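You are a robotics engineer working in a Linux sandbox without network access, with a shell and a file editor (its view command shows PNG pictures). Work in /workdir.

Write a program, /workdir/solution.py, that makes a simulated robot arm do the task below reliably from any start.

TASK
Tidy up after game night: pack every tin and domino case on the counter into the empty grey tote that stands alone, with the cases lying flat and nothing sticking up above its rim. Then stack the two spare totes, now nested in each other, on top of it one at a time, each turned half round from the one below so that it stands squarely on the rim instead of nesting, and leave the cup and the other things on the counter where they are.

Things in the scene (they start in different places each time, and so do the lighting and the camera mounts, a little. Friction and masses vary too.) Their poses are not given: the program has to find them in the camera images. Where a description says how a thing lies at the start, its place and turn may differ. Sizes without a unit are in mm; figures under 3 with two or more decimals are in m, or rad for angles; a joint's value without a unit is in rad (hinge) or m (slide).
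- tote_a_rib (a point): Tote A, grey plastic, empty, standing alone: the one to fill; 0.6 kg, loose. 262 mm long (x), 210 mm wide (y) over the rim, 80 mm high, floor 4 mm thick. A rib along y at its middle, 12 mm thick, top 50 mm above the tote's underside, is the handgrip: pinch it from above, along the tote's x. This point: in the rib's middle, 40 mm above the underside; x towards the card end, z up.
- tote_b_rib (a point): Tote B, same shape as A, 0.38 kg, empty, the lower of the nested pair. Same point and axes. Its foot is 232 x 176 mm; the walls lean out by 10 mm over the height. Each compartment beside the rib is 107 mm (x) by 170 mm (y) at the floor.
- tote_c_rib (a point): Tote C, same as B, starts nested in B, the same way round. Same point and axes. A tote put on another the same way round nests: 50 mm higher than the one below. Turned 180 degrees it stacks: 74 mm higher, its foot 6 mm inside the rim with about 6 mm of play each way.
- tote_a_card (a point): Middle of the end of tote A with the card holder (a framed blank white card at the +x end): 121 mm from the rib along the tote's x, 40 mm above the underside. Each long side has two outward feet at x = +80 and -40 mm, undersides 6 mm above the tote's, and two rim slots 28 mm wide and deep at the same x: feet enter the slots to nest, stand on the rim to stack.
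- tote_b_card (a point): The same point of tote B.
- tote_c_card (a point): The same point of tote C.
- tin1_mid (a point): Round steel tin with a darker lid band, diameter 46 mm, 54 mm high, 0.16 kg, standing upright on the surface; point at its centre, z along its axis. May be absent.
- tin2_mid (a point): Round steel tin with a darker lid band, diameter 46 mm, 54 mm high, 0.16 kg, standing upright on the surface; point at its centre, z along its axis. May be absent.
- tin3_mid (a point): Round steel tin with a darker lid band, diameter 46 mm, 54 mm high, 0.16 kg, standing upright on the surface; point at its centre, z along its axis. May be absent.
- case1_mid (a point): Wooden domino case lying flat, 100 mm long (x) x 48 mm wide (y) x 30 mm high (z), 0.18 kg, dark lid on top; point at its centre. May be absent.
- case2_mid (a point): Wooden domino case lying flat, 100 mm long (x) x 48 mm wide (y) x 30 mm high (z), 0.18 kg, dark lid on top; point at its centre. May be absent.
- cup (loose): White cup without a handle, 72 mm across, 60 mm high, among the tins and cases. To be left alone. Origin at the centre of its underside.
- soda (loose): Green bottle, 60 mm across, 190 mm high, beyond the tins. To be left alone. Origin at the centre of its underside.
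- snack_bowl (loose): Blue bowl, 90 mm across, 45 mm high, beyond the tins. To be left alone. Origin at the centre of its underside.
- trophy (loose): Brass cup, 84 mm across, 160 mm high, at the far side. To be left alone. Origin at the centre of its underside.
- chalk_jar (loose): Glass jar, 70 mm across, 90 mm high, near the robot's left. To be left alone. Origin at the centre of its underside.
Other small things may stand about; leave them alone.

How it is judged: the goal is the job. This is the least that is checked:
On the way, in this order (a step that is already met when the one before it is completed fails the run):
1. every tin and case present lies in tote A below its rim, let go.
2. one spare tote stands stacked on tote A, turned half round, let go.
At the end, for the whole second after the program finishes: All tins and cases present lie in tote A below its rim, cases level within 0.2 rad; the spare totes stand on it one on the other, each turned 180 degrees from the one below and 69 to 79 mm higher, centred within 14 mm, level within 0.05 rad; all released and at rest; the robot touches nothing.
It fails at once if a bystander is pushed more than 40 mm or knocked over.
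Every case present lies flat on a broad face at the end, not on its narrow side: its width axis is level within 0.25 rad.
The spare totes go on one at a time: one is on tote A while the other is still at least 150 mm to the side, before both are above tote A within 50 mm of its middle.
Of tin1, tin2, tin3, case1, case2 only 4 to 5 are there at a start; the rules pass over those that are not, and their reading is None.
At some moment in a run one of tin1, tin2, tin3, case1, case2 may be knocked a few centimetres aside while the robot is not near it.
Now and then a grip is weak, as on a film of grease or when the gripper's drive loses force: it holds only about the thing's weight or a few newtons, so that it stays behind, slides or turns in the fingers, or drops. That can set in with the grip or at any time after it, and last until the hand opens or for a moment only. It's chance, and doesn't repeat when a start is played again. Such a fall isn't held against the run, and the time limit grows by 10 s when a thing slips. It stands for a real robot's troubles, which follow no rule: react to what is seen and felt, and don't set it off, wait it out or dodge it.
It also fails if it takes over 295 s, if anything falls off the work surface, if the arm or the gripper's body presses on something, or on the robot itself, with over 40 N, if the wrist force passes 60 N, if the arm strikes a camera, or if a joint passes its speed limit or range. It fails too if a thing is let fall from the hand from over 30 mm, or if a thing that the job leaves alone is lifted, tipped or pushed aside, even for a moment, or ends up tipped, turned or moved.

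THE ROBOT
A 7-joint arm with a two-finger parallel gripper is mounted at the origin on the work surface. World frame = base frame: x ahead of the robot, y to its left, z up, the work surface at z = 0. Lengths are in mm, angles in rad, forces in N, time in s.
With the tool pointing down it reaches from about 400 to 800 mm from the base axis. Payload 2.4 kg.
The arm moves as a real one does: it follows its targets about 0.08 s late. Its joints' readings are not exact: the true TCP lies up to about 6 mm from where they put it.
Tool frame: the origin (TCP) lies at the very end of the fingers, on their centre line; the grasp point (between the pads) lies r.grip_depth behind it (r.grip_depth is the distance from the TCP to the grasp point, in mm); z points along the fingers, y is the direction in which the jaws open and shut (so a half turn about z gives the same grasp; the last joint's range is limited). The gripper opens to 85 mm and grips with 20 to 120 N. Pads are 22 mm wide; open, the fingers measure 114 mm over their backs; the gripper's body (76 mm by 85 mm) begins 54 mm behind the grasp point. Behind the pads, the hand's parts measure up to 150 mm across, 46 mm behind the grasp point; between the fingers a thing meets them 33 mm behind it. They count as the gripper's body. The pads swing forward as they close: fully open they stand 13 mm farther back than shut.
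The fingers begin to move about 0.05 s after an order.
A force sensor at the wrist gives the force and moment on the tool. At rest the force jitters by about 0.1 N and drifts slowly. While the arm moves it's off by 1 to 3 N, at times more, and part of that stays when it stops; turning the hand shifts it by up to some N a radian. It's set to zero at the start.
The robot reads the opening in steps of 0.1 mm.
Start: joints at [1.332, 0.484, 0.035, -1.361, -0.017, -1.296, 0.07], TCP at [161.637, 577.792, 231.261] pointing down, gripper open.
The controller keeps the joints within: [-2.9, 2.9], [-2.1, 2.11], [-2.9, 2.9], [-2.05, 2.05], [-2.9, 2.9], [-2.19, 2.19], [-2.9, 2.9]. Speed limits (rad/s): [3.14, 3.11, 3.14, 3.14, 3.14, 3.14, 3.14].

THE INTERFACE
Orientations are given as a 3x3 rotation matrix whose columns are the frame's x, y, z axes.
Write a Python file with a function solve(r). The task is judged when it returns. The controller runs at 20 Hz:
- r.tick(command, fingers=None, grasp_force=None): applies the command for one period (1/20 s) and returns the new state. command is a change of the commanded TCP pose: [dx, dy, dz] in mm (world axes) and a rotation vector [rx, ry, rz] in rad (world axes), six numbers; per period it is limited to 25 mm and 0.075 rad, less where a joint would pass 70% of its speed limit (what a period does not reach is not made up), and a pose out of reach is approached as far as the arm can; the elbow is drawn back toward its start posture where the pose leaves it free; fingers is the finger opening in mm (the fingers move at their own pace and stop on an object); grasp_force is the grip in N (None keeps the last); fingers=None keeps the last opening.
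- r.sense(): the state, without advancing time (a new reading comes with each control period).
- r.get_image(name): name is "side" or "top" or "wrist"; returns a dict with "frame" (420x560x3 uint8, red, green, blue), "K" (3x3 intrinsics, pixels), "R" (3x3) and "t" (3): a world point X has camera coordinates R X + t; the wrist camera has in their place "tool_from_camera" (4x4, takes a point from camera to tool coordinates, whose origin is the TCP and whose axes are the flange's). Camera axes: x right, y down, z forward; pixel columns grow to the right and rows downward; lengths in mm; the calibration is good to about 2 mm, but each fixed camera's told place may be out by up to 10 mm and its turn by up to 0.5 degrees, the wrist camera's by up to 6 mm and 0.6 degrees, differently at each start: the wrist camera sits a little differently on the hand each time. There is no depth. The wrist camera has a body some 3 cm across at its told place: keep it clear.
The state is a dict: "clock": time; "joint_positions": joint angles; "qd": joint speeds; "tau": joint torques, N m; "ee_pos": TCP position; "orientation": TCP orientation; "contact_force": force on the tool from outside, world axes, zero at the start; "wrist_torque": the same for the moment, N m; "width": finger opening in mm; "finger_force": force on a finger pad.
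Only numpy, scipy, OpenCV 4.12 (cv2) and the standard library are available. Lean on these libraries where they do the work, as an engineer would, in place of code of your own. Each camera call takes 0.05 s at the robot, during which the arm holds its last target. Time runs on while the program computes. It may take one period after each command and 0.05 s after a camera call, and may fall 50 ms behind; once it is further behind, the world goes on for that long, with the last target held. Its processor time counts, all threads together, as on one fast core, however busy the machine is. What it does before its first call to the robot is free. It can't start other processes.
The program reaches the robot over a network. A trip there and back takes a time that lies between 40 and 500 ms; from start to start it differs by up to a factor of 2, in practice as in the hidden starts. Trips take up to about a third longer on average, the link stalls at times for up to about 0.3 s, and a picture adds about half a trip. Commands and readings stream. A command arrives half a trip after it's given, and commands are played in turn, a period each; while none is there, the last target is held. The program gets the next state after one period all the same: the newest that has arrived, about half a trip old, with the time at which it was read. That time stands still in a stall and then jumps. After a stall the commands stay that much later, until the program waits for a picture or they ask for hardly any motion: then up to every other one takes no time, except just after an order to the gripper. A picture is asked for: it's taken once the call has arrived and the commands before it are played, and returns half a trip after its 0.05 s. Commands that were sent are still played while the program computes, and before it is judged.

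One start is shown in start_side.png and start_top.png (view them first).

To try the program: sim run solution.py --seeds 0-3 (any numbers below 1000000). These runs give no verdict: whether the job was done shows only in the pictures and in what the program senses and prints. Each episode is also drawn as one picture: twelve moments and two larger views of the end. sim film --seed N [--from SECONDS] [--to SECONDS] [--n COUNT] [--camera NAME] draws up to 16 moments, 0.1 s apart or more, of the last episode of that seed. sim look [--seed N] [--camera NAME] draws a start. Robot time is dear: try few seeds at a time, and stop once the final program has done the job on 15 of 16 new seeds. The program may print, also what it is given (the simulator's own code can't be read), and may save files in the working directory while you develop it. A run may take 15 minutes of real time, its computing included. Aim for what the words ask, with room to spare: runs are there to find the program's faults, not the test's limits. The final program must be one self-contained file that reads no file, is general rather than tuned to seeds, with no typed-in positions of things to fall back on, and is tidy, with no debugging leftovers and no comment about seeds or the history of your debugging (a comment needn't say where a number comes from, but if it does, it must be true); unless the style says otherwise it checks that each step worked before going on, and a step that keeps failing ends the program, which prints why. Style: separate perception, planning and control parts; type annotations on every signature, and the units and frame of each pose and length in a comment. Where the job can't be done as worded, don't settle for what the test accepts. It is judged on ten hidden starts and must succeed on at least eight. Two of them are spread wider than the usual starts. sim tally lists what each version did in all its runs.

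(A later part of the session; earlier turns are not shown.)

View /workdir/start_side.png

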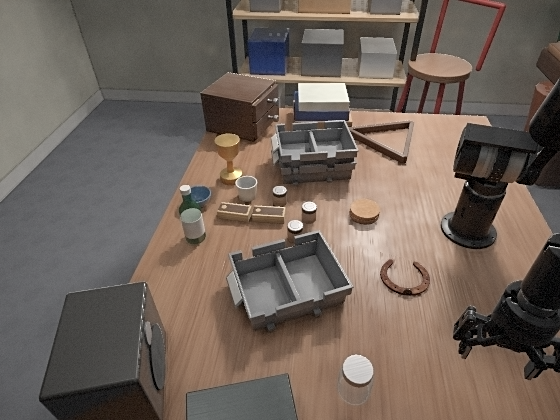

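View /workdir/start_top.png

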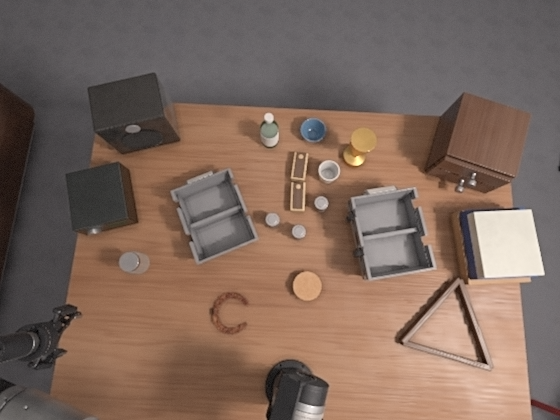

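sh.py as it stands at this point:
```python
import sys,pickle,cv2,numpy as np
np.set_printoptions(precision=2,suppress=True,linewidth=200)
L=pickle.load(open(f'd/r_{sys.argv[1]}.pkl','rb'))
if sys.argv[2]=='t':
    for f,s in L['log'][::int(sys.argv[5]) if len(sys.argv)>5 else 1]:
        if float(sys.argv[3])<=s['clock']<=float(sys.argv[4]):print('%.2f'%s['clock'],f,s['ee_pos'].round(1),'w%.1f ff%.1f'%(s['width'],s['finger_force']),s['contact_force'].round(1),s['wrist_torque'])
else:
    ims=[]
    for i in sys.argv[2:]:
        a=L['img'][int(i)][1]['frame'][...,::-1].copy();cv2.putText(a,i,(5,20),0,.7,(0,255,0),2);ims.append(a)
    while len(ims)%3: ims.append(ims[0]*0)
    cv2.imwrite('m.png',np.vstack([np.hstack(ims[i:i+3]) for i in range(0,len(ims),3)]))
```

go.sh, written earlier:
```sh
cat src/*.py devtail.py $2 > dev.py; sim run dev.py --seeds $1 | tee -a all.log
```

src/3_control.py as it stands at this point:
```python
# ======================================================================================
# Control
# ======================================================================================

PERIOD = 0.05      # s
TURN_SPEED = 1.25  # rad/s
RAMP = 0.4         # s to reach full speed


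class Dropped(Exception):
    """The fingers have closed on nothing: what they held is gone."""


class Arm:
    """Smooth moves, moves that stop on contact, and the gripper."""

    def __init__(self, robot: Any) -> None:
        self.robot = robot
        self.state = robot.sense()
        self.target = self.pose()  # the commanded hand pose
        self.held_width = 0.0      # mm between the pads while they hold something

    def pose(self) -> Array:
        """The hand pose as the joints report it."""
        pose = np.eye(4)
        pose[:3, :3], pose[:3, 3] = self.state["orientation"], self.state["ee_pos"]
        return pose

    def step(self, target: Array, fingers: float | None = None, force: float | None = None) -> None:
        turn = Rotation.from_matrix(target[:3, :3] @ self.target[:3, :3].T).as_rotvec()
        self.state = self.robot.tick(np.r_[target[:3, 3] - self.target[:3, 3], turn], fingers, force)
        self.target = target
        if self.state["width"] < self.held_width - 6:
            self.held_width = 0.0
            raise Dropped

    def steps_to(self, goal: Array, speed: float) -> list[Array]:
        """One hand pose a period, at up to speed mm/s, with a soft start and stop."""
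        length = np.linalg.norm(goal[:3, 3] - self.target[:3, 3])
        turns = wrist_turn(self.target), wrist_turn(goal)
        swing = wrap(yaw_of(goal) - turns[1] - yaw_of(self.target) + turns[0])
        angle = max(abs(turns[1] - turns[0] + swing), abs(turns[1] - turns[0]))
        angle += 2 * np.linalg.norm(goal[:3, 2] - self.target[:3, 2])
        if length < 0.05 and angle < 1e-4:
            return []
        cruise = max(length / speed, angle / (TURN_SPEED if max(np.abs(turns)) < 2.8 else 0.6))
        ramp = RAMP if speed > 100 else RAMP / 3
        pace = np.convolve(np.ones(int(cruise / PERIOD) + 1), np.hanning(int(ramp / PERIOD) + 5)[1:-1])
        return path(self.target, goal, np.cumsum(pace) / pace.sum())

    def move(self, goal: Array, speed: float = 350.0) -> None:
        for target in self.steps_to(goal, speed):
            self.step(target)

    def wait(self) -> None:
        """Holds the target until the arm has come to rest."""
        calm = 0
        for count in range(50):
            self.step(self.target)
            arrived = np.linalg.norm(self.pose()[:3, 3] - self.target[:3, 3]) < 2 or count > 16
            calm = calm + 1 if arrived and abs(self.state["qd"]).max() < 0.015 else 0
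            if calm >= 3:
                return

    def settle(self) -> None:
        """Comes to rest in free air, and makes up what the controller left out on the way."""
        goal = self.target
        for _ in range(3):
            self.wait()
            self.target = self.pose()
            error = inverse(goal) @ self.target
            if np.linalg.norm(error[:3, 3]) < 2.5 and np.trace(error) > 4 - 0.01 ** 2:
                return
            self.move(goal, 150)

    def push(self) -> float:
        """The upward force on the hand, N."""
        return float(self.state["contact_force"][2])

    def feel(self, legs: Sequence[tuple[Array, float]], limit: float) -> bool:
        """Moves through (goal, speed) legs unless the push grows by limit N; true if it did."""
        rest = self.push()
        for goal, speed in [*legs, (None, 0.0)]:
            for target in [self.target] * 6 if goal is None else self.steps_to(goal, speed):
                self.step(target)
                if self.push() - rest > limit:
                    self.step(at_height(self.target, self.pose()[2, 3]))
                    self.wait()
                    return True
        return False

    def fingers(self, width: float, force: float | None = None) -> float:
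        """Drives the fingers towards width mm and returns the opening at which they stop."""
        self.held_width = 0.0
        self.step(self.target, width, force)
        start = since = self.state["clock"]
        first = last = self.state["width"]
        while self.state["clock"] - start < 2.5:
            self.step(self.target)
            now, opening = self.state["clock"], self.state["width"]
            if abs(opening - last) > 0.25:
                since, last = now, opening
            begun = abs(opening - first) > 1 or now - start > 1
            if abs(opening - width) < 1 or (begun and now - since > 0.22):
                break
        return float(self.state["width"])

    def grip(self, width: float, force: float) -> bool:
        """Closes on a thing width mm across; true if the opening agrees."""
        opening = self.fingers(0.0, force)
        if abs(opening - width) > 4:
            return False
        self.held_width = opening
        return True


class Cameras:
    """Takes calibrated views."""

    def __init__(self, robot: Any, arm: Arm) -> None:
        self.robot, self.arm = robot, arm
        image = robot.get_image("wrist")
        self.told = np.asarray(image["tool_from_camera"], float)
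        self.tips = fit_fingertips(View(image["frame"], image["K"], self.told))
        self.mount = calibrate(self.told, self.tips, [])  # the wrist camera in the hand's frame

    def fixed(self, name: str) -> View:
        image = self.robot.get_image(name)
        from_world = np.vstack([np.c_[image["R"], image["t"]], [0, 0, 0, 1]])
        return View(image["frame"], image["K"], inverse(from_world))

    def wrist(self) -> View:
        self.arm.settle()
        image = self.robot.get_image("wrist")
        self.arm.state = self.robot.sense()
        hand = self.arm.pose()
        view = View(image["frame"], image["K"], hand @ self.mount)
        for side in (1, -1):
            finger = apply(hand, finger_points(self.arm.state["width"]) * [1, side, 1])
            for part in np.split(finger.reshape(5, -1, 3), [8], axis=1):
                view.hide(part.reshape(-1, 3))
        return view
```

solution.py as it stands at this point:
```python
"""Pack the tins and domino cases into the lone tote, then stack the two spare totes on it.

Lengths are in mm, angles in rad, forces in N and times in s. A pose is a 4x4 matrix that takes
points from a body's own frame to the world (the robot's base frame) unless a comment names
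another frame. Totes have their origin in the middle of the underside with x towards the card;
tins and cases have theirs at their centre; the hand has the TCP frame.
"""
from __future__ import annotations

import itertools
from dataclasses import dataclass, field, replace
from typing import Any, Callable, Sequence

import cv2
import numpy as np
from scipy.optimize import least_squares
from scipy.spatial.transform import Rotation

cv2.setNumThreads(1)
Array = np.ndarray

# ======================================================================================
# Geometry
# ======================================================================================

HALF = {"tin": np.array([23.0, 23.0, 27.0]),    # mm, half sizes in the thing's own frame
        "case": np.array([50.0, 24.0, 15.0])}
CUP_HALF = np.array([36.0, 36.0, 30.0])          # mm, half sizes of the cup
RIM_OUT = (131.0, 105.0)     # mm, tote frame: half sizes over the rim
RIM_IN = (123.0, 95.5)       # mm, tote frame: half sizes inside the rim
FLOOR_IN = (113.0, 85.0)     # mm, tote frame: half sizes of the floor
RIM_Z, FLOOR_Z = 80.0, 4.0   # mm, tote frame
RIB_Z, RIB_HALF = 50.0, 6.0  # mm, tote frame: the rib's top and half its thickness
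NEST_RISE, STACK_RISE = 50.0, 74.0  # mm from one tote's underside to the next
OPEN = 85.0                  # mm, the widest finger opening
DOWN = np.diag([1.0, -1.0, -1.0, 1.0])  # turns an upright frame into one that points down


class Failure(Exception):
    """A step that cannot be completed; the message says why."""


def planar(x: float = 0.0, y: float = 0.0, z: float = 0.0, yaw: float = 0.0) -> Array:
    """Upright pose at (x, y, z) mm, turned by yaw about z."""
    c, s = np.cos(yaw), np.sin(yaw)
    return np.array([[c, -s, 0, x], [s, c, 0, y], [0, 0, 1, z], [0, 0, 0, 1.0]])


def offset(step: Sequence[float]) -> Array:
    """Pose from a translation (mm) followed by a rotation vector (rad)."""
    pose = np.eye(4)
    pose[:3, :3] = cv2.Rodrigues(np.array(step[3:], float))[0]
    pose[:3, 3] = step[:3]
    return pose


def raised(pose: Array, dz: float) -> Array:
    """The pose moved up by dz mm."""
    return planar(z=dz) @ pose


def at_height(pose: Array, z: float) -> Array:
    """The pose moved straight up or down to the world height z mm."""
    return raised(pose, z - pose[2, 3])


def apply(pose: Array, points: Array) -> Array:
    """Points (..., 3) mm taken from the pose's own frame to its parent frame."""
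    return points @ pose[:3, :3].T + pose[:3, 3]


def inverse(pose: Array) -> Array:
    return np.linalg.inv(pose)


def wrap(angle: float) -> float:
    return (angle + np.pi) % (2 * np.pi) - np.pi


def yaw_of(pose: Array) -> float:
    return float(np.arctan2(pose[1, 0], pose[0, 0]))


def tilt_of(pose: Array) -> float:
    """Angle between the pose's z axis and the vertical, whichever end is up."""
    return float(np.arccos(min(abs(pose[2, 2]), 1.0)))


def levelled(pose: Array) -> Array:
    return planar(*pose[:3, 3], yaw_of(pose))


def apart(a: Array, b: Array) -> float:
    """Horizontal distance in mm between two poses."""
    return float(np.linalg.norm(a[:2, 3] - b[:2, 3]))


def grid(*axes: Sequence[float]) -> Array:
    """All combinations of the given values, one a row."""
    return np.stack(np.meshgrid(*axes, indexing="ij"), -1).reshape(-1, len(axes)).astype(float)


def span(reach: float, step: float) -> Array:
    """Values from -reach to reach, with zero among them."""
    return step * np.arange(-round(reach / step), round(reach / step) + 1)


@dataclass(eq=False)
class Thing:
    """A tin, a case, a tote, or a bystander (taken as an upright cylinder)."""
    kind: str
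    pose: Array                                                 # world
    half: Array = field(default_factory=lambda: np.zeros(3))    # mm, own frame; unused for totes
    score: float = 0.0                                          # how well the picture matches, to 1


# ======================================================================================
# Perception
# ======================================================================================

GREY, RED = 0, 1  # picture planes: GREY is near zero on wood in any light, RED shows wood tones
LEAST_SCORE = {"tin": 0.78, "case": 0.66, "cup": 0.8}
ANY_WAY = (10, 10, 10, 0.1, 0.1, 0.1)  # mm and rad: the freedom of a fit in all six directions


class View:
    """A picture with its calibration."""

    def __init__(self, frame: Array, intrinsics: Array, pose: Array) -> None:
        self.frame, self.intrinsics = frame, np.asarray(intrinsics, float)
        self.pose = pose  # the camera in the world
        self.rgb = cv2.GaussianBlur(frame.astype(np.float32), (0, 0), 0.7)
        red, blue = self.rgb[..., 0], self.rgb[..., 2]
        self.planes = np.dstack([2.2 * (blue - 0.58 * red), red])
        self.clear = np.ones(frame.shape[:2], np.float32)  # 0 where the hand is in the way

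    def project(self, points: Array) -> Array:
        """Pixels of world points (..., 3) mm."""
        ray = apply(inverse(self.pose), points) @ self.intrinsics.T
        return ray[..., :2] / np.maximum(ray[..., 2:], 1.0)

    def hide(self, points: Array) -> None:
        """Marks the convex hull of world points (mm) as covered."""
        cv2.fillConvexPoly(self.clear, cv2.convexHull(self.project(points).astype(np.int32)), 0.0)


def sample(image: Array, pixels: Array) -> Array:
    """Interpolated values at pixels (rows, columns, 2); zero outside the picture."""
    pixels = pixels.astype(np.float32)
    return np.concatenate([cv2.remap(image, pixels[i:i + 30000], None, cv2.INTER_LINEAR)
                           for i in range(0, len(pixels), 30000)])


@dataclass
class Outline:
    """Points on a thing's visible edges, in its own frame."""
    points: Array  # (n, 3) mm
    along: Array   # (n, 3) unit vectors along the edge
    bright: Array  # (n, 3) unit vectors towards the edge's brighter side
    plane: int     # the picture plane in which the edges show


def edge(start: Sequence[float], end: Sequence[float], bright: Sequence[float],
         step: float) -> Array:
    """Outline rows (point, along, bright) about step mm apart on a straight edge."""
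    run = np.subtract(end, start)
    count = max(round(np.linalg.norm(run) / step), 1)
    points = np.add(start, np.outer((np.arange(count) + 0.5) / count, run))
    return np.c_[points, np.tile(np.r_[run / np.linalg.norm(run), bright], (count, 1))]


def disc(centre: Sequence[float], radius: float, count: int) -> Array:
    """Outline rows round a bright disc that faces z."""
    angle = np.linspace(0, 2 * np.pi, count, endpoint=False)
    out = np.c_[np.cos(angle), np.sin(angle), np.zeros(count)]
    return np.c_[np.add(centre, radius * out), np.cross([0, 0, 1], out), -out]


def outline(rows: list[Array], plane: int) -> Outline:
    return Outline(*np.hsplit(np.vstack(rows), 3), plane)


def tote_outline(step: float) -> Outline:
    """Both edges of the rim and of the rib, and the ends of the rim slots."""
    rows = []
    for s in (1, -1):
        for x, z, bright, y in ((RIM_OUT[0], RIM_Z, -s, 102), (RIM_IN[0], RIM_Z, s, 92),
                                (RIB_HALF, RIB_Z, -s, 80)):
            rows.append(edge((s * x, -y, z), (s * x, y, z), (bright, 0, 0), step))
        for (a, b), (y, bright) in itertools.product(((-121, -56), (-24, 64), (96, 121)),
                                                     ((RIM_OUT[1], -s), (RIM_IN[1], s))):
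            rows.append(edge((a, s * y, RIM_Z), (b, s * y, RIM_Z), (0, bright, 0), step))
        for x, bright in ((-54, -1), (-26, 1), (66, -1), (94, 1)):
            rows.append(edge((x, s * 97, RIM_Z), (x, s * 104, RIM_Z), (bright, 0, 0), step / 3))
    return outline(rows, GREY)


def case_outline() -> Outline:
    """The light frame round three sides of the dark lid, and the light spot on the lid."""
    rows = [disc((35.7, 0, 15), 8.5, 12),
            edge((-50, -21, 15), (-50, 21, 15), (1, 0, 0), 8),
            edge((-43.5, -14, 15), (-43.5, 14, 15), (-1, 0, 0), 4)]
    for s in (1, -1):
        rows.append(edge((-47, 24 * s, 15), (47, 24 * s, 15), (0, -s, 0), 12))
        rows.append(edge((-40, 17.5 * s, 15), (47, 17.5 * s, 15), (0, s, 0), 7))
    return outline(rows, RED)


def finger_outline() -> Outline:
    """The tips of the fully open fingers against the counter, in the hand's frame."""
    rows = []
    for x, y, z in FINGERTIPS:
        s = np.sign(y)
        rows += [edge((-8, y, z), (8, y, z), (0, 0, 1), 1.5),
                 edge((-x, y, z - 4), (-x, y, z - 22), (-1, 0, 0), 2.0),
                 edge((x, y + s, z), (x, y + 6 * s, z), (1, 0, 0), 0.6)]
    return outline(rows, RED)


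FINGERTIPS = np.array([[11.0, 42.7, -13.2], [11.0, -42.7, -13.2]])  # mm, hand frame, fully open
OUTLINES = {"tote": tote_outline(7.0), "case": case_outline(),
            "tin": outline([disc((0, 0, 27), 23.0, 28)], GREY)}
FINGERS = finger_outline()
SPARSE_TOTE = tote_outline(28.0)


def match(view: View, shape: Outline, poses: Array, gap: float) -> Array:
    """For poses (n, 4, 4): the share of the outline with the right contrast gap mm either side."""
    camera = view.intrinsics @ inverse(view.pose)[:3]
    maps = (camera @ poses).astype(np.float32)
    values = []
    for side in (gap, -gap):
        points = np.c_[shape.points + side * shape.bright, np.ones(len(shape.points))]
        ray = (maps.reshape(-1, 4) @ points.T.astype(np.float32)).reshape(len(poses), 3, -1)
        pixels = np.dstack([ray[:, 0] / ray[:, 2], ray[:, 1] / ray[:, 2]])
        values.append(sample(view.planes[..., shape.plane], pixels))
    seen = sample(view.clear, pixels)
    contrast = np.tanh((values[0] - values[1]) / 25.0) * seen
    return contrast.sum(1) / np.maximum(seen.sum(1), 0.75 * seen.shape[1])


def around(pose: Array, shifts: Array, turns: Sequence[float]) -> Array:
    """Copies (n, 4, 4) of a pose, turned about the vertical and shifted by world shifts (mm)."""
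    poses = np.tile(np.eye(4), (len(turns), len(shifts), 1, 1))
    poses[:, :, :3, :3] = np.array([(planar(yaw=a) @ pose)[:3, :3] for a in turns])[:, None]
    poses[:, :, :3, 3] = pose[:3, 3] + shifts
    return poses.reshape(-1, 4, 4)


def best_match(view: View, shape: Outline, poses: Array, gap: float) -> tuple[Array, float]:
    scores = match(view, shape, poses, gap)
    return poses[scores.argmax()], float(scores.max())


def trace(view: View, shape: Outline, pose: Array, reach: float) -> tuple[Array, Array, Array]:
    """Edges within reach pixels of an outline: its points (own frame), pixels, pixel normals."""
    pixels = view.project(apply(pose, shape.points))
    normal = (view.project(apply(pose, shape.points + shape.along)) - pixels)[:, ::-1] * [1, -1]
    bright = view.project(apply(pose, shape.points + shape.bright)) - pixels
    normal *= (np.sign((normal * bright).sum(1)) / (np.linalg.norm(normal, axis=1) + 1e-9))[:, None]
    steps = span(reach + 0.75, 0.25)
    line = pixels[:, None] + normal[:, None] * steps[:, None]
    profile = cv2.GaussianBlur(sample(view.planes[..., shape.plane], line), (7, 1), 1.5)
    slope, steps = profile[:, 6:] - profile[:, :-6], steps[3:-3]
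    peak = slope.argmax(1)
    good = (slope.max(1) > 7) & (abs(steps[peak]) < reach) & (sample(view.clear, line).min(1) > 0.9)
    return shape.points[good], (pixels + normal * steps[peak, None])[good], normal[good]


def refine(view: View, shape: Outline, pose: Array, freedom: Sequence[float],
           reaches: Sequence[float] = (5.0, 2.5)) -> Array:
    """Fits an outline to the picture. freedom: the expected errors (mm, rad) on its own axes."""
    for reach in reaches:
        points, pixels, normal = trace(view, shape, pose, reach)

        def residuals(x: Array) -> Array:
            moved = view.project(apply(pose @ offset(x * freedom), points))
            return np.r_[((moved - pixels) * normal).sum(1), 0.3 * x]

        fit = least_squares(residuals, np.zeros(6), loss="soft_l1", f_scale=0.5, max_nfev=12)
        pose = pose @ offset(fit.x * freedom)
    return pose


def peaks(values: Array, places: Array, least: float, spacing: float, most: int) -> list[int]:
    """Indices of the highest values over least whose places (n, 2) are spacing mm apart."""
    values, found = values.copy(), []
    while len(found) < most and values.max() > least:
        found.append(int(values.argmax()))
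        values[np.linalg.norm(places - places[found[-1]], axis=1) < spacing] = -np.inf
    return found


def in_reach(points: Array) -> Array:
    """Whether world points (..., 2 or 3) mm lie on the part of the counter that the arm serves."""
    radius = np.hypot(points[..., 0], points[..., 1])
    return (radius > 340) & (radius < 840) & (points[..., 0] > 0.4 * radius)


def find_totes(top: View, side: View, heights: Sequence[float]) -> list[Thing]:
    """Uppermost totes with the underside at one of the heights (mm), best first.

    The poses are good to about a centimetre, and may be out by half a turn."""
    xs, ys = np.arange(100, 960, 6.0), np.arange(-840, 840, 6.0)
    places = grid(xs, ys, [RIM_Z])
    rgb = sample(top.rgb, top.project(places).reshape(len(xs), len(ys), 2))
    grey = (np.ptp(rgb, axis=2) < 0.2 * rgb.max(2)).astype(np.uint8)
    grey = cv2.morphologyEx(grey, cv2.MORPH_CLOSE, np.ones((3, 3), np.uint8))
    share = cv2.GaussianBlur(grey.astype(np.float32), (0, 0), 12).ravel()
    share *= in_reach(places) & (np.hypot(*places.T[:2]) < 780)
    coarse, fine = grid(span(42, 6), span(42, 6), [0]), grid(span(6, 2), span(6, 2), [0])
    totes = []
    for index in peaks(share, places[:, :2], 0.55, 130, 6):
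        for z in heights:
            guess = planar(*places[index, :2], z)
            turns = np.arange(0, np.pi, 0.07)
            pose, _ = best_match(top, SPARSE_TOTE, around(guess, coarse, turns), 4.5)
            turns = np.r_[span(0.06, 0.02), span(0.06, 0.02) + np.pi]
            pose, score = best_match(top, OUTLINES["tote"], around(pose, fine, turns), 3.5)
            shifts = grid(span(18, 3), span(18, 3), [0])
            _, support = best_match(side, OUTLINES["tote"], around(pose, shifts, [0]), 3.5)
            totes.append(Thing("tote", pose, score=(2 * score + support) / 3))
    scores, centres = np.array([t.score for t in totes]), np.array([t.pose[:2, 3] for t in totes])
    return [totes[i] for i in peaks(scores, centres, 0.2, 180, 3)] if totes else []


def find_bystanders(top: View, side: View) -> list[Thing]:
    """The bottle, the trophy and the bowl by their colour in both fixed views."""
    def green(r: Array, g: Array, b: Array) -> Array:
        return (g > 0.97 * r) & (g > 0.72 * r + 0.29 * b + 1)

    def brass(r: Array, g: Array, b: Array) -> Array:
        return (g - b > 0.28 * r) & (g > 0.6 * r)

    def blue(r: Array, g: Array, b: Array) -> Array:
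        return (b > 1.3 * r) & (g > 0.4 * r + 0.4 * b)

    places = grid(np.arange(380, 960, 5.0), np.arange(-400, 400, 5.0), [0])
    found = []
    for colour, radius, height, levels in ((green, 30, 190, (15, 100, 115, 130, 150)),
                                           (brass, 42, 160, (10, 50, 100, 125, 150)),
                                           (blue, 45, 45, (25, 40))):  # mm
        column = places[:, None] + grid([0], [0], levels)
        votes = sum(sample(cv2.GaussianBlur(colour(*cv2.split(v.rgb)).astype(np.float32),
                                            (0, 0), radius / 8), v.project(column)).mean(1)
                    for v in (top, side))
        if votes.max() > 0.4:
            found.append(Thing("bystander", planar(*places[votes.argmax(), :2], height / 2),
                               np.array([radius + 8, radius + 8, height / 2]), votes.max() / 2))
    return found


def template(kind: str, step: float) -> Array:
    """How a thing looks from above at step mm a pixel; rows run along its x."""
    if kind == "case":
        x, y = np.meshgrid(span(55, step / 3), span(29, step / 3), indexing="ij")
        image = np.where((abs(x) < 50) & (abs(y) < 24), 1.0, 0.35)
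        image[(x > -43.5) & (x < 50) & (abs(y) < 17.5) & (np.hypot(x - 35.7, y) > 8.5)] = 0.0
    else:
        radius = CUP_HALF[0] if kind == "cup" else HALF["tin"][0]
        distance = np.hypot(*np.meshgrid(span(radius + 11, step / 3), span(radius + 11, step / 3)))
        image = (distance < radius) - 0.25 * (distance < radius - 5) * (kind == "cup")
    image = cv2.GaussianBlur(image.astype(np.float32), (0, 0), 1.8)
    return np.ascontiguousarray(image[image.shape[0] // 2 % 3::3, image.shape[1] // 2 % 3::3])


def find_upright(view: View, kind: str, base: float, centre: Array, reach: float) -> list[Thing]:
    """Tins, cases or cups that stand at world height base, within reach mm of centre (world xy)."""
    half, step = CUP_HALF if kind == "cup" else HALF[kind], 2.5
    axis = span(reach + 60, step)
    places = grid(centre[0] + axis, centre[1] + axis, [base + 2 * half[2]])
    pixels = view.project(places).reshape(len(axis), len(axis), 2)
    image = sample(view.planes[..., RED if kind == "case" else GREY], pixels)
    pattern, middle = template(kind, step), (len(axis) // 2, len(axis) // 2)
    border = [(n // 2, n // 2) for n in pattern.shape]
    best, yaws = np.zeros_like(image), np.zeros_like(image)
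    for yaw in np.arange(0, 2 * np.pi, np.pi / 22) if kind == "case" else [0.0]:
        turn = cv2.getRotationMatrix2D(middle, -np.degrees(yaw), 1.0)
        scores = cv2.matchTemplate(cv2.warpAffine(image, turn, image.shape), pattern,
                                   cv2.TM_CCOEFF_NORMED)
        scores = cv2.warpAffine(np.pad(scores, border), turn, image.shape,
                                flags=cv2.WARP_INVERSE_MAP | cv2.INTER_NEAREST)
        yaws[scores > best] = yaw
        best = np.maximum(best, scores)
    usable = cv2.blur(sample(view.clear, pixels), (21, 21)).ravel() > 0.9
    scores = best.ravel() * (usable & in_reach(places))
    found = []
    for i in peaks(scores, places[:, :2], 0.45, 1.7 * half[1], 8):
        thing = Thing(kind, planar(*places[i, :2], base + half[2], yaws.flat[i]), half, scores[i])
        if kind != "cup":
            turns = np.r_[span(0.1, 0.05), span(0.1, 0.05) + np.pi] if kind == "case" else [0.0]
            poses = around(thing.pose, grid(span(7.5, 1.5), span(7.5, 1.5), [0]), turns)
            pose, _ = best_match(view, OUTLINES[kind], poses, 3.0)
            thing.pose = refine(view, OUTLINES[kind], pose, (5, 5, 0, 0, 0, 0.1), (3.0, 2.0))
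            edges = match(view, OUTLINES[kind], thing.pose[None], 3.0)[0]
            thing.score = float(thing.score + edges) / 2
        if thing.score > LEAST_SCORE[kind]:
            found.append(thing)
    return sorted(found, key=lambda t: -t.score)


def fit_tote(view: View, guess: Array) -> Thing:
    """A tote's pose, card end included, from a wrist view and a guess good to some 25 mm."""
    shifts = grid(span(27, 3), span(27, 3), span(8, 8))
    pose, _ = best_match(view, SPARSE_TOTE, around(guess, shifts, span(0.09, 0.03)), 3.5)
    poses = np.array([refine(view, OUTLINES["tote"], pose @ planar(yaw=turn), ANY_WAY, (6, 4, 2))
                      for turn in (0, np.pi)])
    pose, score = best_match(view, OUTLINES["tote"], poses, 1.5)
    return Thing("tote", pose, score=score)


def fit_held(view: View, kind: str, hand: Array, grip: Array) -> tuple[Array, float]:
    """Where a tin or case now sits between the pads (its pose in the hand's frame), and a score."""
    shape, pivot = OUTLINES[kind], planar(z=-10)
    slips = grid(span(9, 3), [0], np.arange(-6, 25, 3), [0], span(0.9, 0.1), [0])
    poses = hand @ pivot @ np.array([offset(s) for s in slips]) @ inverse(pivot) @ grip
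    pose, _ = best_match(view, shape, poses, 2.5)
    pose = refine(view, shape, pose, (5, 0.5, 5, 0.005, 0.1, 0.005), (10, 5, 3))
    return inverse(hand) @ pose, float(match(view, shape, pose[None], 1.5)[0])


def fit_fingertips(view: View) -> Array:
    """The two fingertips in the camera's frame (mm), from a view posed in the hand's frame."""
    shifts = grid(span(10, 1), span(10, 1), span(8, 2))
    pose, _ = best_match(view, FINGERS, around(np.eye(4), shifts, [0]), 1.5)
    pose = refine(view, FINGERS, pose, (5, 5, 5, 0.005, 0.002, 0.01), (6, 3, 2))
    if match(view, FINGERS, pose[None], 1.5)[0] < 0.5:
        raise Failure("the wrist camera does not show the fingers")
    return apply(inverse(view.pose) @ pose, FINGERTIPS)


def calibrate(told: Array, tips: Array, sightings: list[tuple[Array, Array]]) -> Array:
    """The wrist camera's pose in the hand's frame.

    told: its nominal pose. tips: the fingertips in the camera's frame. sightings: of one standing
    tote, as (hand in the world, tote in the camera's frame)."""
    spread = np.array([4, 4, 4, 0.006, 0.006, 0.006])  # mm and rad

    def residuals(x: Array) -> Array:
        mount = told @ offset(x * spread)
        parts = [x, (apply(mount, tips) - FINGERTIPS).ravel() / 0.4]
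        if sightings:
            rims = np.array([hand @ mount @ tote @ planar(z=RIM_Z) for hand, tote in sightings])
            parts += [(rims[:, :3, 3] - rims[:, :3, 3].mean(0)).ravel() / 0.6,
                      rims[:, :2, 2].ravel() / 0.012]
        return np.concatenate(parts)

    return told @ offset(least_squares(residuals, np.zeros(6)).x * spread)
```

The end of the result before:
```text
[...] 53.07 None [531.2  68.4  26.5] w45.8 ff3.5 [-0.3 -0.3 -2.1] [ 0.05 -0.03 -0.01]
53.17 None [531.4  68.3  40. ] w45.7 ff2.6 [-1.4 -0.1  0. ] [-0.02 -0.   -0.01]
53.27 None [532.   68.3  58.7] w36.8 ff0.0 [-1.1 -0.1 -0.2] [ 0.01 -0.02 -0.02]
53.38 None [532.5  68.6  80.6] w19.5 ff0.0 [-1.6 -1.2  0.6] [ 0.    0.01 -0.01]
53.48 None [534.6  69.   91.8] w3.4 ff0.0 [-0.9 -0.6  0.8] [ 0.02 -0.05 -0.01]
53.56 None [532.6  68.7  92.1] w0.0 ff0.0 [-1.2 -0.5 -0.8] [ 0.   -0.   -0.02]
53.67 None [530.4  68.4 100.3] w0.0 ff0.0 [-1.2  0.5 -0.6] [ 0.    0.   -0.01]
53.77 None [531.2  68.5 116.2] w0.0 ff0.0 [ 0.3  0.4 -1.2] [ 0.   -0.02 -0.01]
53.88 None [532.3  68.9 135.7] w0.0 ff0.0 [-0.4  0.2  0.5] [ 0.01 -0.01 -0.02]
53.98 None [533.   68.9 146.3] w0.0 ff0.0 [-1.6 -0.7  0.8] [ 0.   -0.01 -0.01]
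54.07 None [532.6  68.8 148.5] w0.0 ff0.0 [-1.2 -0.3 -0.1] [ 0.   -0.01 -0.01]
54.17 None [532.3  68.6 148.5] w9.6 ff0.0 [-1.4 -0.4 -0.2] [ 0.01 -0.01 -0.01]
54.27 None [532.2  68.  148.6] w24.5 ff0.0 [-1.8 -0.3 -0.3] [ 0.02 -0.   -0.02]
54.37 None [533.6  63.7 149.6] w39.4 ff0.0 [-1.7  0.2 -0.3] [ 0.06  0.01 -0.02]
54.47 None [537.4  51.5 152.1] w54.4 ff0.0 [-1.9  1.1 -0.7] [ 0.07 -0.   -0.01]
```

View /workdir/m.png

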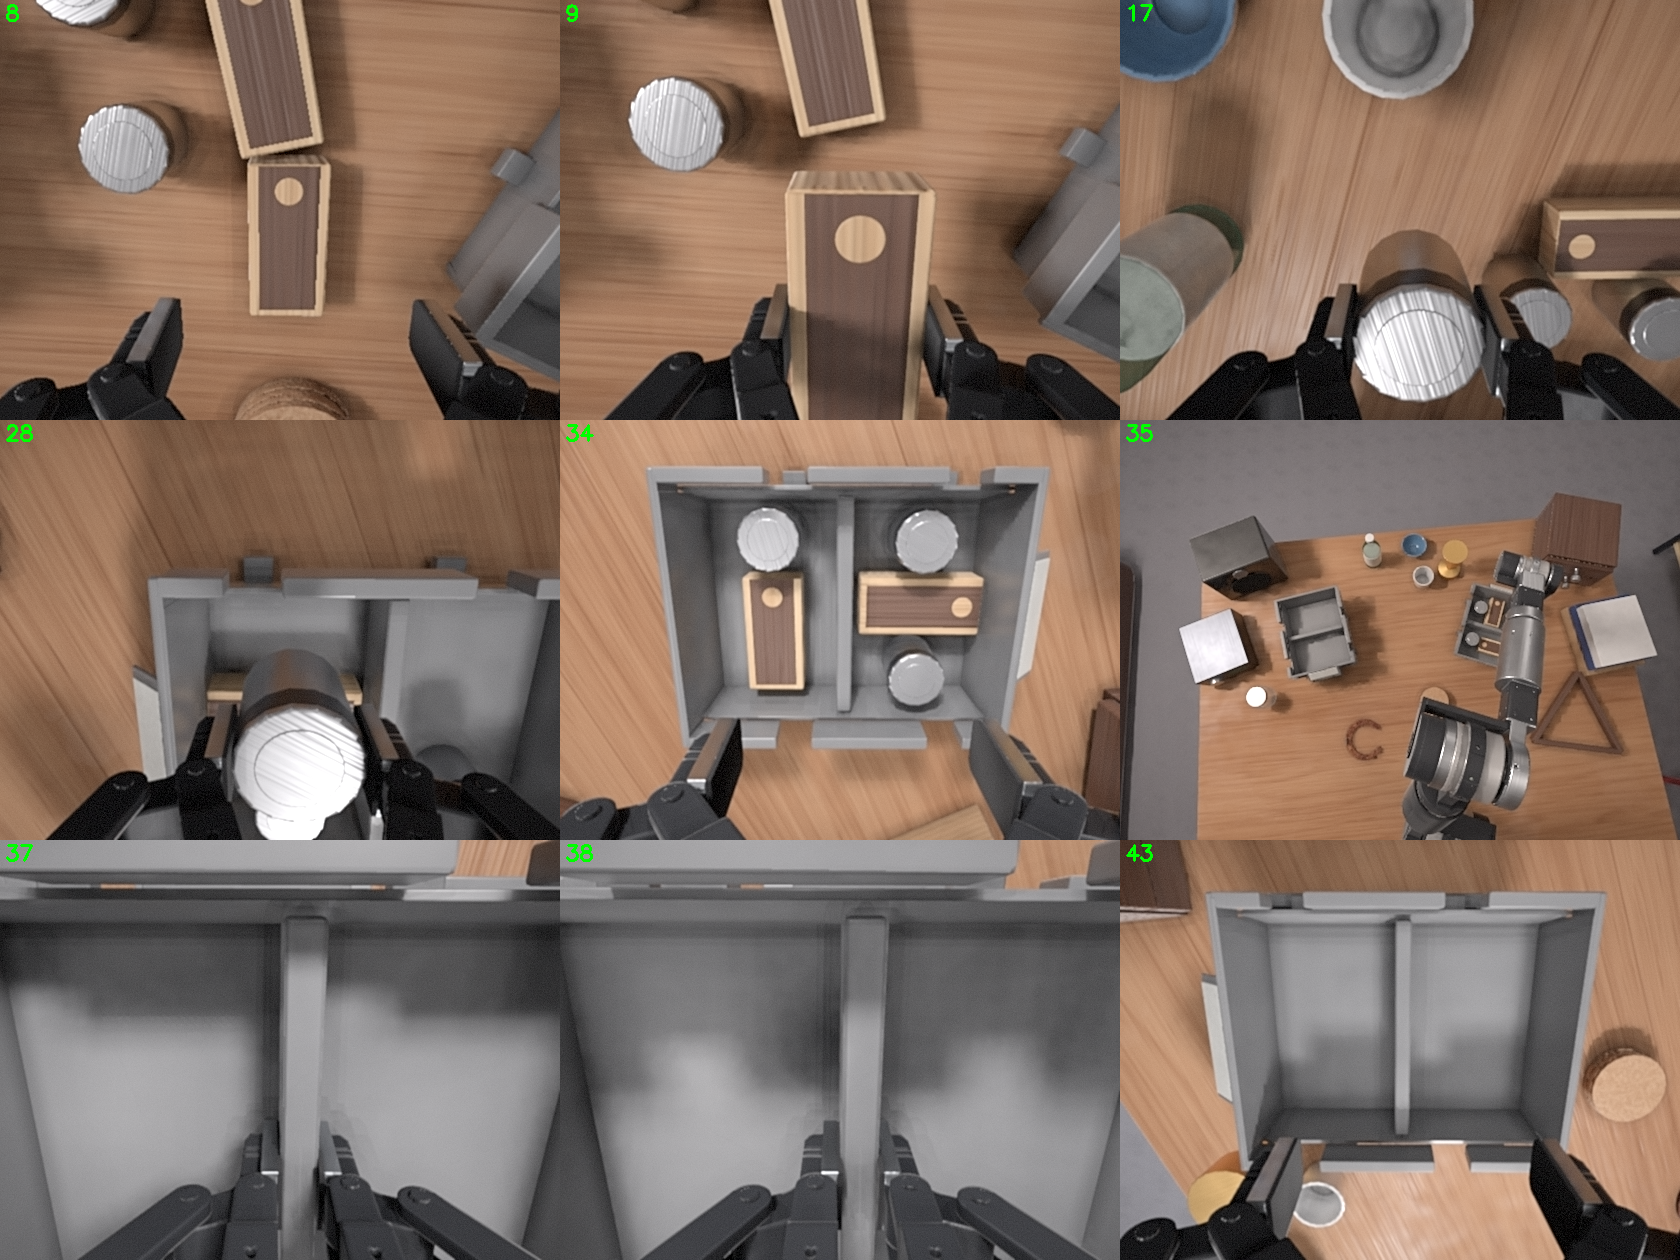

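```bash
cd /workdir; python3 sh.py 115453 t 135.8 139.2; python3 - <<'E'
s=open('src/3_control.py').read()
a=s.index("        calm = 0");b=s.index("    def settle")
s=s[:a]+'''        calm = 0
        for count in range(50):
            before, clock = self.pose(), self.state["clock"]
            self.step(self.target)
            arrived = mismatch(self.pose(), self.target) < 2 or count > 16
            if not arrived or mismatch(self.pose(), before) > 0.25:
                calm = 0
            elif self.state["clock"] > clock:
                calm += 1
            if calm >= 3:
                return

'''+s[b:]
s=s.replace('''            error = inverse(goal) @ self.target
            if np.linalg.norm(error[:3, 3]) < 2.5 and np.trace(error) > 4 - 0.01 ** 2:''','''            if mismatch(goal, self.target) < 2.5:''')
open('src/3_control.py','w').write(s)
s=open('src/0_head.py').read()
s=s.replace('''def grid(''','''def mismatch(a: Array, b: Array) -> float:
    """How far two poses differ in mm, with a turn counted at an arm of about 200 mm."""
    return float(np.linalg.norm((a - b) * [140, 140, 140, 1]))


def grid(''')
open('src/0_head.py','w').write(s)
s=open('src/1_percep.py').read()
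s=s.replace("35.7","36").replace("8.5","9").replace("43.5","44").replace("17.5","18").replace("disc((0, 0, 27), 23.0, 28)","disc((0, 0, 27), 22.0, 28)")
open('src/1_percep.py','w').write(s)
E
cat > stage.py <<'E'

def _stage(r):
    j=Job(r);j.survey();arm=j.arm
    def drop(kind,where,rot,z):
        j.take_stock()
        it=max([t for t in j.loose if t.kind==kind and t.pose[0,3]>440],key=lambda t:plan_grasp(t,j.obstacles(t),arm.target).room)
        arm.move(planar(520,0,220)@DOWN)
        g=j.aim(it);j.take(g.hand,g.width,14,25);arm.move(at_height(g.hand,170))
        h=where(g.hand)@offset([0,0,0,*rot]);arm.move(at_height(h,170));arm.move(at_height(h,z),150);arm.wait();arm.fingers(85);arm.move(at_height(h,200))
        for dx,zz in((0,130),(-80,130)):
            arm.move(at_height(where(g.hand)@planar(dx),zz));j.cameras.wrist();DEBUG('stage')
    drop('tin',lambda h:h,(0,-.85,0),34)
    drop('tin',lambda h:j.tote.pose@planar(-58,20,0,np.pi/2)@DOWN,(0,.8,0),110)
    drop('case',lambda h:j.tote.pose@planar(35,0,0,.4)@DOWN,(0,0,0),110)
    drop('case',lambda h:planar(480,30,0,1.57)@DOWN,(1.05,0,0),75)
    j.take_stock();j.cameras.fixed('side');DEBUG('end')
_solve=_stage
E
sh go.sh 1 stage.py
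```

```text
135.83 None [ 462.3 -262.4   73.1] w47.4 ff27.4 [ 0.   0.3 -1.3] [ 0. -0.  0.]
135.88 None [ 462.3 -262.4   70.1] w47.4 ff27.4 [ 0.4  0.  -1.3] [-0. -0. -0.]
135.93 None [ 462.3 -262.4   67.1] w47.4 ff27.4 [ 0.6  0.  -1.7] [ 0.01  0.01 -0.  ]
135.97 None [ 462.3 -262.4   64.6] w47.4 ff27.4 [ 0.4 -0.3 -1.3] [ 0. -0. -0.]
136.03 None [ 462.3 -262.4   61.6] w47.4 ff27.4 [ 0.6 -0.7 -1.4] [ 0.   -0.   -0.01]
136.07 None [ 462.3 -262.4   58.7] w47.4 ff27.4 [-0.2 -0.2 -1. ] [ 0.   -0.01 -0.01]
136.12 None [ 462.3 -262.4   55.7] w47.4 ff27.4 [ 0.   0.2 -1.2] [ 0.01 -0.    0.  ]
136.18 None [ 462.2 -262.4   52.2] w47.4 ff27.4 [-0.2  0.2 -2. ] [ 0.   -0.   -0.01]
136.23 None [ 462.1 -262.3   49.5] w47.4 ff27.4 [-0.2  0.2 -2.1] [-0. -0. -0.]
136.28 None [ 461.9 -262.3   47.5] w47.4 ff27.4 [ 0.2 -0.1 -2.3] [ 0.01  0.01 -0.  ]
136.33 None [ 461.8 -262.2   46.4] w47.4 ff27.4 [-0.1  0.1 -1.9] [ 0.01  0.01 -0.  ]
136.38 None [ 461.9 -262.3   46.2] w47.4 ff27.4 [ 0.3  0.1 -1.5] [-0. -0. -0.]
136.43 None [ 462.1 -262.4   46.1] w47.4 ff27.4 [ 0.2 -0.1 -1.3] [-0.    0.01 -0.  ]
136.48 None [ 462.5 -262.6   45.5] w47.4 ff27.4 [ 0.2 -0.2 -1.4] [ 0.  0. -0.]
136.53 None [ 462.9 -262.8   44.3] w47.4 ff27.4 [-0.2  0.1 -1.4] [-0.01 -0.   -0.  ]
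136.57 None [ 463.3 -263.    42.1] w47.4 ff27.4 [ 0.   0.3 -1.7] [-0.01 -0.    0.  ]
136.63 None [ 463.4 -262.9   38.6] w47.4 ff27.4 [ 0.3  0.1 -1.7] [0. 0. 0.]
136.68 None [ 463.4 -262.9   35.5] w47.4 ff27.4 [ 0.3 -0.2 -1. ] [0.01 0.   0.  ]
136.73 None [ 463.4 -262.9   32.4] w47.4 ff27.4 [-0.1 -0.3 -1.7] [ 0.01  0.   -0.  ]
136.78 None [ 463.5 -262.9   30. ] w47.4 ff27.4 [-0.5 -0.1 -1.8] [0. 0. 0.]
136.83 None [ 463.8 -263.1   26.8] w47.4 ff27.4 [ 0.1  0.4 -1.9] [ 0.  0. -0.]
136.88 None [ 464.  -263.2   24. ] w47.4 ff27.4 [-0.5  0.4 -1.4] [-0.   -0.   -0.01]
136.93 None [ 464.2 -263.3   21.8] w47.4 ff27.4 [-0.1  0.8 -1.5] [-0. -0.  0.]
136.96 None [ 464.4 -263.3   20. ] w47.4 ff27.4 [ 0.   0.5 -1.5] [-0.    0.   -0.01]
136.96 None [ 464.4 -263.3   20. ] w47.4 ff27.4 [ 0.   0.5 -1.5] [-0.    0.   -0.01]
136.96 None [ 464.4 -263.3   20. ] w47.4 ff27.4 [ 0.   0.5 -1.5] [-0.    0.   -0.01]
137.13 None [ 464.6 -263.4   13.4] w47.4 ff27.4 [-0.1  0.3 -1.8] [ 0.01 -0.   -0.  ]
137.18 None [ 464.6 -263.4   13.3] w47.4 ff27.4 [ 0.   0.  -1.7] [ 0.    0.01 -0.  ]
137.23 None [ 464.7 -263.5   13.3] w47.4 ff27.4 [ 0.1  0.2 -1.6] [0. 0. 0.]
137.28 None [ 464.7 -263.5   13.3] w47.4 ff27.4 [ 0.3  0.  -1.5] [ 0.    0.01 -0.01]
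137.33 None [ 464.8 -263.5   13.4] w47.4 ff27.4 [ 0.2  0.  -1.7] [ 0. -0.  0.]
137.38 None [ 464.9 -263.6   13.4] w47.4 ff27.4 [ 0.4  0.  -1.3] [-0.   -0.01 -0.01]
137.43 None [ 465.1 -263.6   13.1] w47.4 ff27.4 [ 0.1  0.2 -1.3] [-0.   -0.01  0.  ]
137.48 None [ 465.2 -263.7   12.6] w47.4 ff27.4 [-0.4  0.3 -1.7] [-0. -0. -0.]
137.53 None [ 465.2 -263.7   12. ] w47.4 ff27.4 [-0.5 -0.1 -1.4] [0. 0. 0.]
137.57 None [ 465.2 -263.7   11.4] w47.4 ff27.4 [-0.3 -0.1 -1.8] [ 0.  0. -0.]
137.62 None [ 465.2 -263.7   10.8] w47.4 ff27.4 [-0.2 -0.1 -1.7] [ 0.    0.01 -0.  ]
137.68 None [ 465.2 -263.7   10.1] w47.4 ff27.4 [ 0.  -0.2 -1.4] [ 0.01 -0.    0.  ]
137.73 None [ 465.3 -263.7    9.4] w47.4 ff27.4 [-0.  -0.1 -1.5] [-0. -0.  0.]
137.78 None [ 465.2 -263.7    8.9] w47.4 ff27.4 [ 0.1  0.1 -1.3] [0.01 0.   0.01]
137.83 None [ 465.2 -263.7    8.4] w47.4 ff29.2 [-0.8  1.8 13.4] [ 0.47  0.27 -0.  ]
137.88 None [ 465.2 -263.7    8.4] w47.4 ff29.4 [-0.6  1.6 15.1] [ 0.52  0.27 -0.02]
137.93 None [ 465.2 -263.7    8.4] w47.4 ff29.8 [-1.7  2.8 18.7] [ 0.71  0.49 -0.03]
137.97 None [ 465.2 -263.7    8.4] w47.4 ff30.4 [-2.4  3.6 24.1] [ 0.87  0.6  -0.04]
138.03 None [ 465.2 -263.7    8.4] w47.4 ff30.5 [-1.8  3.5 23.8] [ 0.83  0.54 -0.04]
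138.08 55.0 [ 465.2 -263.7    8.5] w47.4 ff28.3 [0.2 0.1 5.9] [ 0.21  0.06 -0.03]
138.13 None [ 465.1 -263.7    8.5] w47.4 ff28.2 [ 0.6 -0.3  4.8] [ 0.12 -0.11 -0.03]
138.18 None [ 465.  -263.6    8.4] w48.9 ff0.0 [-0.4 -0.1  0. ] [0.02 0.03 0.  ]
138.23 None [ 465.  -263.6    8.4] w54.5 ff0.0 [ 0.1 -0.   0.1] [ 0.01  0.   -0.  ]
138.28 None [ 465.  -263.6    8.4] w54.9 ff0.0 [ 0.2 -0.   0.1] [ 0.   -0.01  0.  ]
138.32 None [ 465.  -263.6    8.4] w54.9 ff0.0 [ 0.5 -0.1 -0.1] [-0.   -0.01 -0.  ]
138.38 None [ 464.9 -263.6    8.3] w54.9 ff0.0 [ 0.2 -0.1 -0.2] [ 0. -0.  0.]
138.43 None [ 464.9 -263.6    8.3] w54.9 ff0.0 [ 0.2  0.2 -0.4] [-0.   -0.01  0.01]
138.47 None [ 464.6 -263.5    8.3] w54.9 ff0.0 [ 0.2  0.1 -0.3] [-0.   -0.01 -0.  ]
138.53 None [ 463.9 -263.1    8.7] w54.9 ff0.0 [-0.4  0.1 -0.4] [0.01 0.   0.  ]
138.58 None [ 463.4 -262.8   10.2] w54.9 ff0.0 [-0.5 -0.2 -0.7] [ 0.01  0.01 -0.  ]
138.63 None [ 463.3 -262.8   13.6] w54.9 ff0.0 [-0.7 -0.2 -1.6] [0. 0. 0.]
138.68 None [ 463.4 -262.8   17.7] w54.9 ff0.0 [-0.2 -0.3 -1.4] [ 0.01  0.   -0.  ]
138.72 None [ 463.7 -263.    24.3] w54.9 ff0.0 [-0.2 -0.1 -0.6] [-0. -0.  0.]
138.78 None [ 464.2 -263.2   33.6] w54.9 ff0.0 [-0.8 -0.6 -0.9] [ 0.01  0.   -0.  ]
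138.82 None [ 464.5 -263.4   41. ] w54.9 ff0.0 [-0.3  0.2 -0.6] [ 0. -0. -0.]
138.88 None [ 464.8 -263.5   50.1] w54.9 ff0.0 [-0.2  0.5 -0.3] [-0.   -0.01 -0.  ]
138.93 None [ 465.  -263.5   59.3] w54.9 ff0.0 [-0.4  1.3 -0.7] [ 0.  0. -0.]
138.98 None [ 465.2 -263.5   69.7] w54.9 ff0.0 [ 0.6  0.1 -0.3] [ 0.01  0.   -0.  ]
139.03 None [ 465.4 -263.5   77.9] w54.9 ff0.0 [ 0.4  0.6 -0. ] [ 0.01  0.01 -0.01]
139.07 None [ 465.6 -263.6   83.9] w54.9 ff0.0 [ 0.1  0.7 -0.3] [ 0.   -0.    0.01]
139.13 None [ 465.8 -263.6   90.7] w54.9 ff0.0 [0.4 0.1 0.6] [ 0.01  0.01 -0.  ]
139.18 None [ 465.8 -263.5   94.7] w54.9 ff0.0 [0.2 0.  0.2] [ 0.   -0.   -0.01]
seed 1: stopped at 39.31 s: the program stopped with an error, or used up its computing time (39.31 s, 1.5 s of it while the program computed)
  peaks (forces smoothed over 0.04 s; joint_speed as a share of its limit): {'wrist_N': 47.14, 'joint_speed': 0.65}
  printed:
    Traceback (most recent call last):
      File "/workdir/dev.py", line 1116, in solve
        try:_solve(_R(r))
            ~~~~~~^^^^^^^
      File "/workdir/dev.py", line 1131, in _stage
        drop('tin',lambda h:j.tote.pose@planar(-58,20,0,np.pi/2)@DOWN,(0,.8,0),110)
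        ~~~~^^^^^^^^^^^^^^^^^^^^^^^^^^^^^^^^^^^^^^^^^^^^^^^^^^^^^^^^^^^^^^^^^^^^^^^
      File "/workdir/dev.py", line 1126, in drop
        g=j.aim(it);j.take(g.hand,g.width,14,25);arm.move(at_height(g.hand,170))
                           ^^^^^^
    AttributeError: 'NoneType' object has no attribute 'hand'
      4.4 tote img3 0.84 [ 505.96 -256.53  123.82] -0.711 tilt [1.   4.28]
      7.1 tote img4 0.83 [518.07 252.71  73.53] 0.233 tilt [-5.75  3.1 ]
      10.8 tote img5 0.85 [519.78 250.18  73.84] 0.232 tilt [-5.28  2.38]
      10.8 cal i5 [4.96 2.45 2.14] [-0.    0.   -0.    5.62  2.24  2.61] [-0.12  0.06  0.01 -0.22  0.06 -0.04] [array([518.7 , 251.7 ,  73.68]), array([519.16, 251.15,  73.89])]
      11.8 tote img6 0.86 [518.87 251.12  74.02] 0.233 tilt [-3.4  -6.46]
      11.8 stock i7 [] [('tin', 0.98, array([530.96, -67.41])), ('tin', 0.98, array([629.25, -26.66])), ('case', 0.91, array([483.14,  27.91])), ('case', 0.86, array([683.73,  99.27]))]
      15.9 aim i8 [629.25 -26.66  20.98] [('tin', 0.98, array([637.99, -40.58,  20.98])), ('tin', 0.98, array([537.98, -81.95,  20.98])), ('case', 0.88, array([692.39,  85.72,   8.98]))]
      19.6 grip i8 45.258 25.943 [-2.54  0.17 -1.52]
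      30.5 stage i9
      32.0 stage i10
      34.7 tote img11 0.84 [518.53 251.89  73.5 ] 0.233 tilt [-6.92 10.43]
      34.7 stock i12 [] [('tin', 0.98, array([530.96, -67.44])), ('case', 0.91, array([483.2 ,  27.88])), ('case', 0.87, array([683.7 ,  99.23])), ('tin', 0.86, array([597.35, -23.24]))]
      39.1 aim i13 [597.35 -23.24  20.74] [('tin', 0.91, array([538.15, -81.89,  20.74])), ('case', 0.84, array([487.66,  13.76,   8.74]))]
    KEY 97202
seed 1 drawn, picture: /workdir/pics/film_16_1.png
1 run
```

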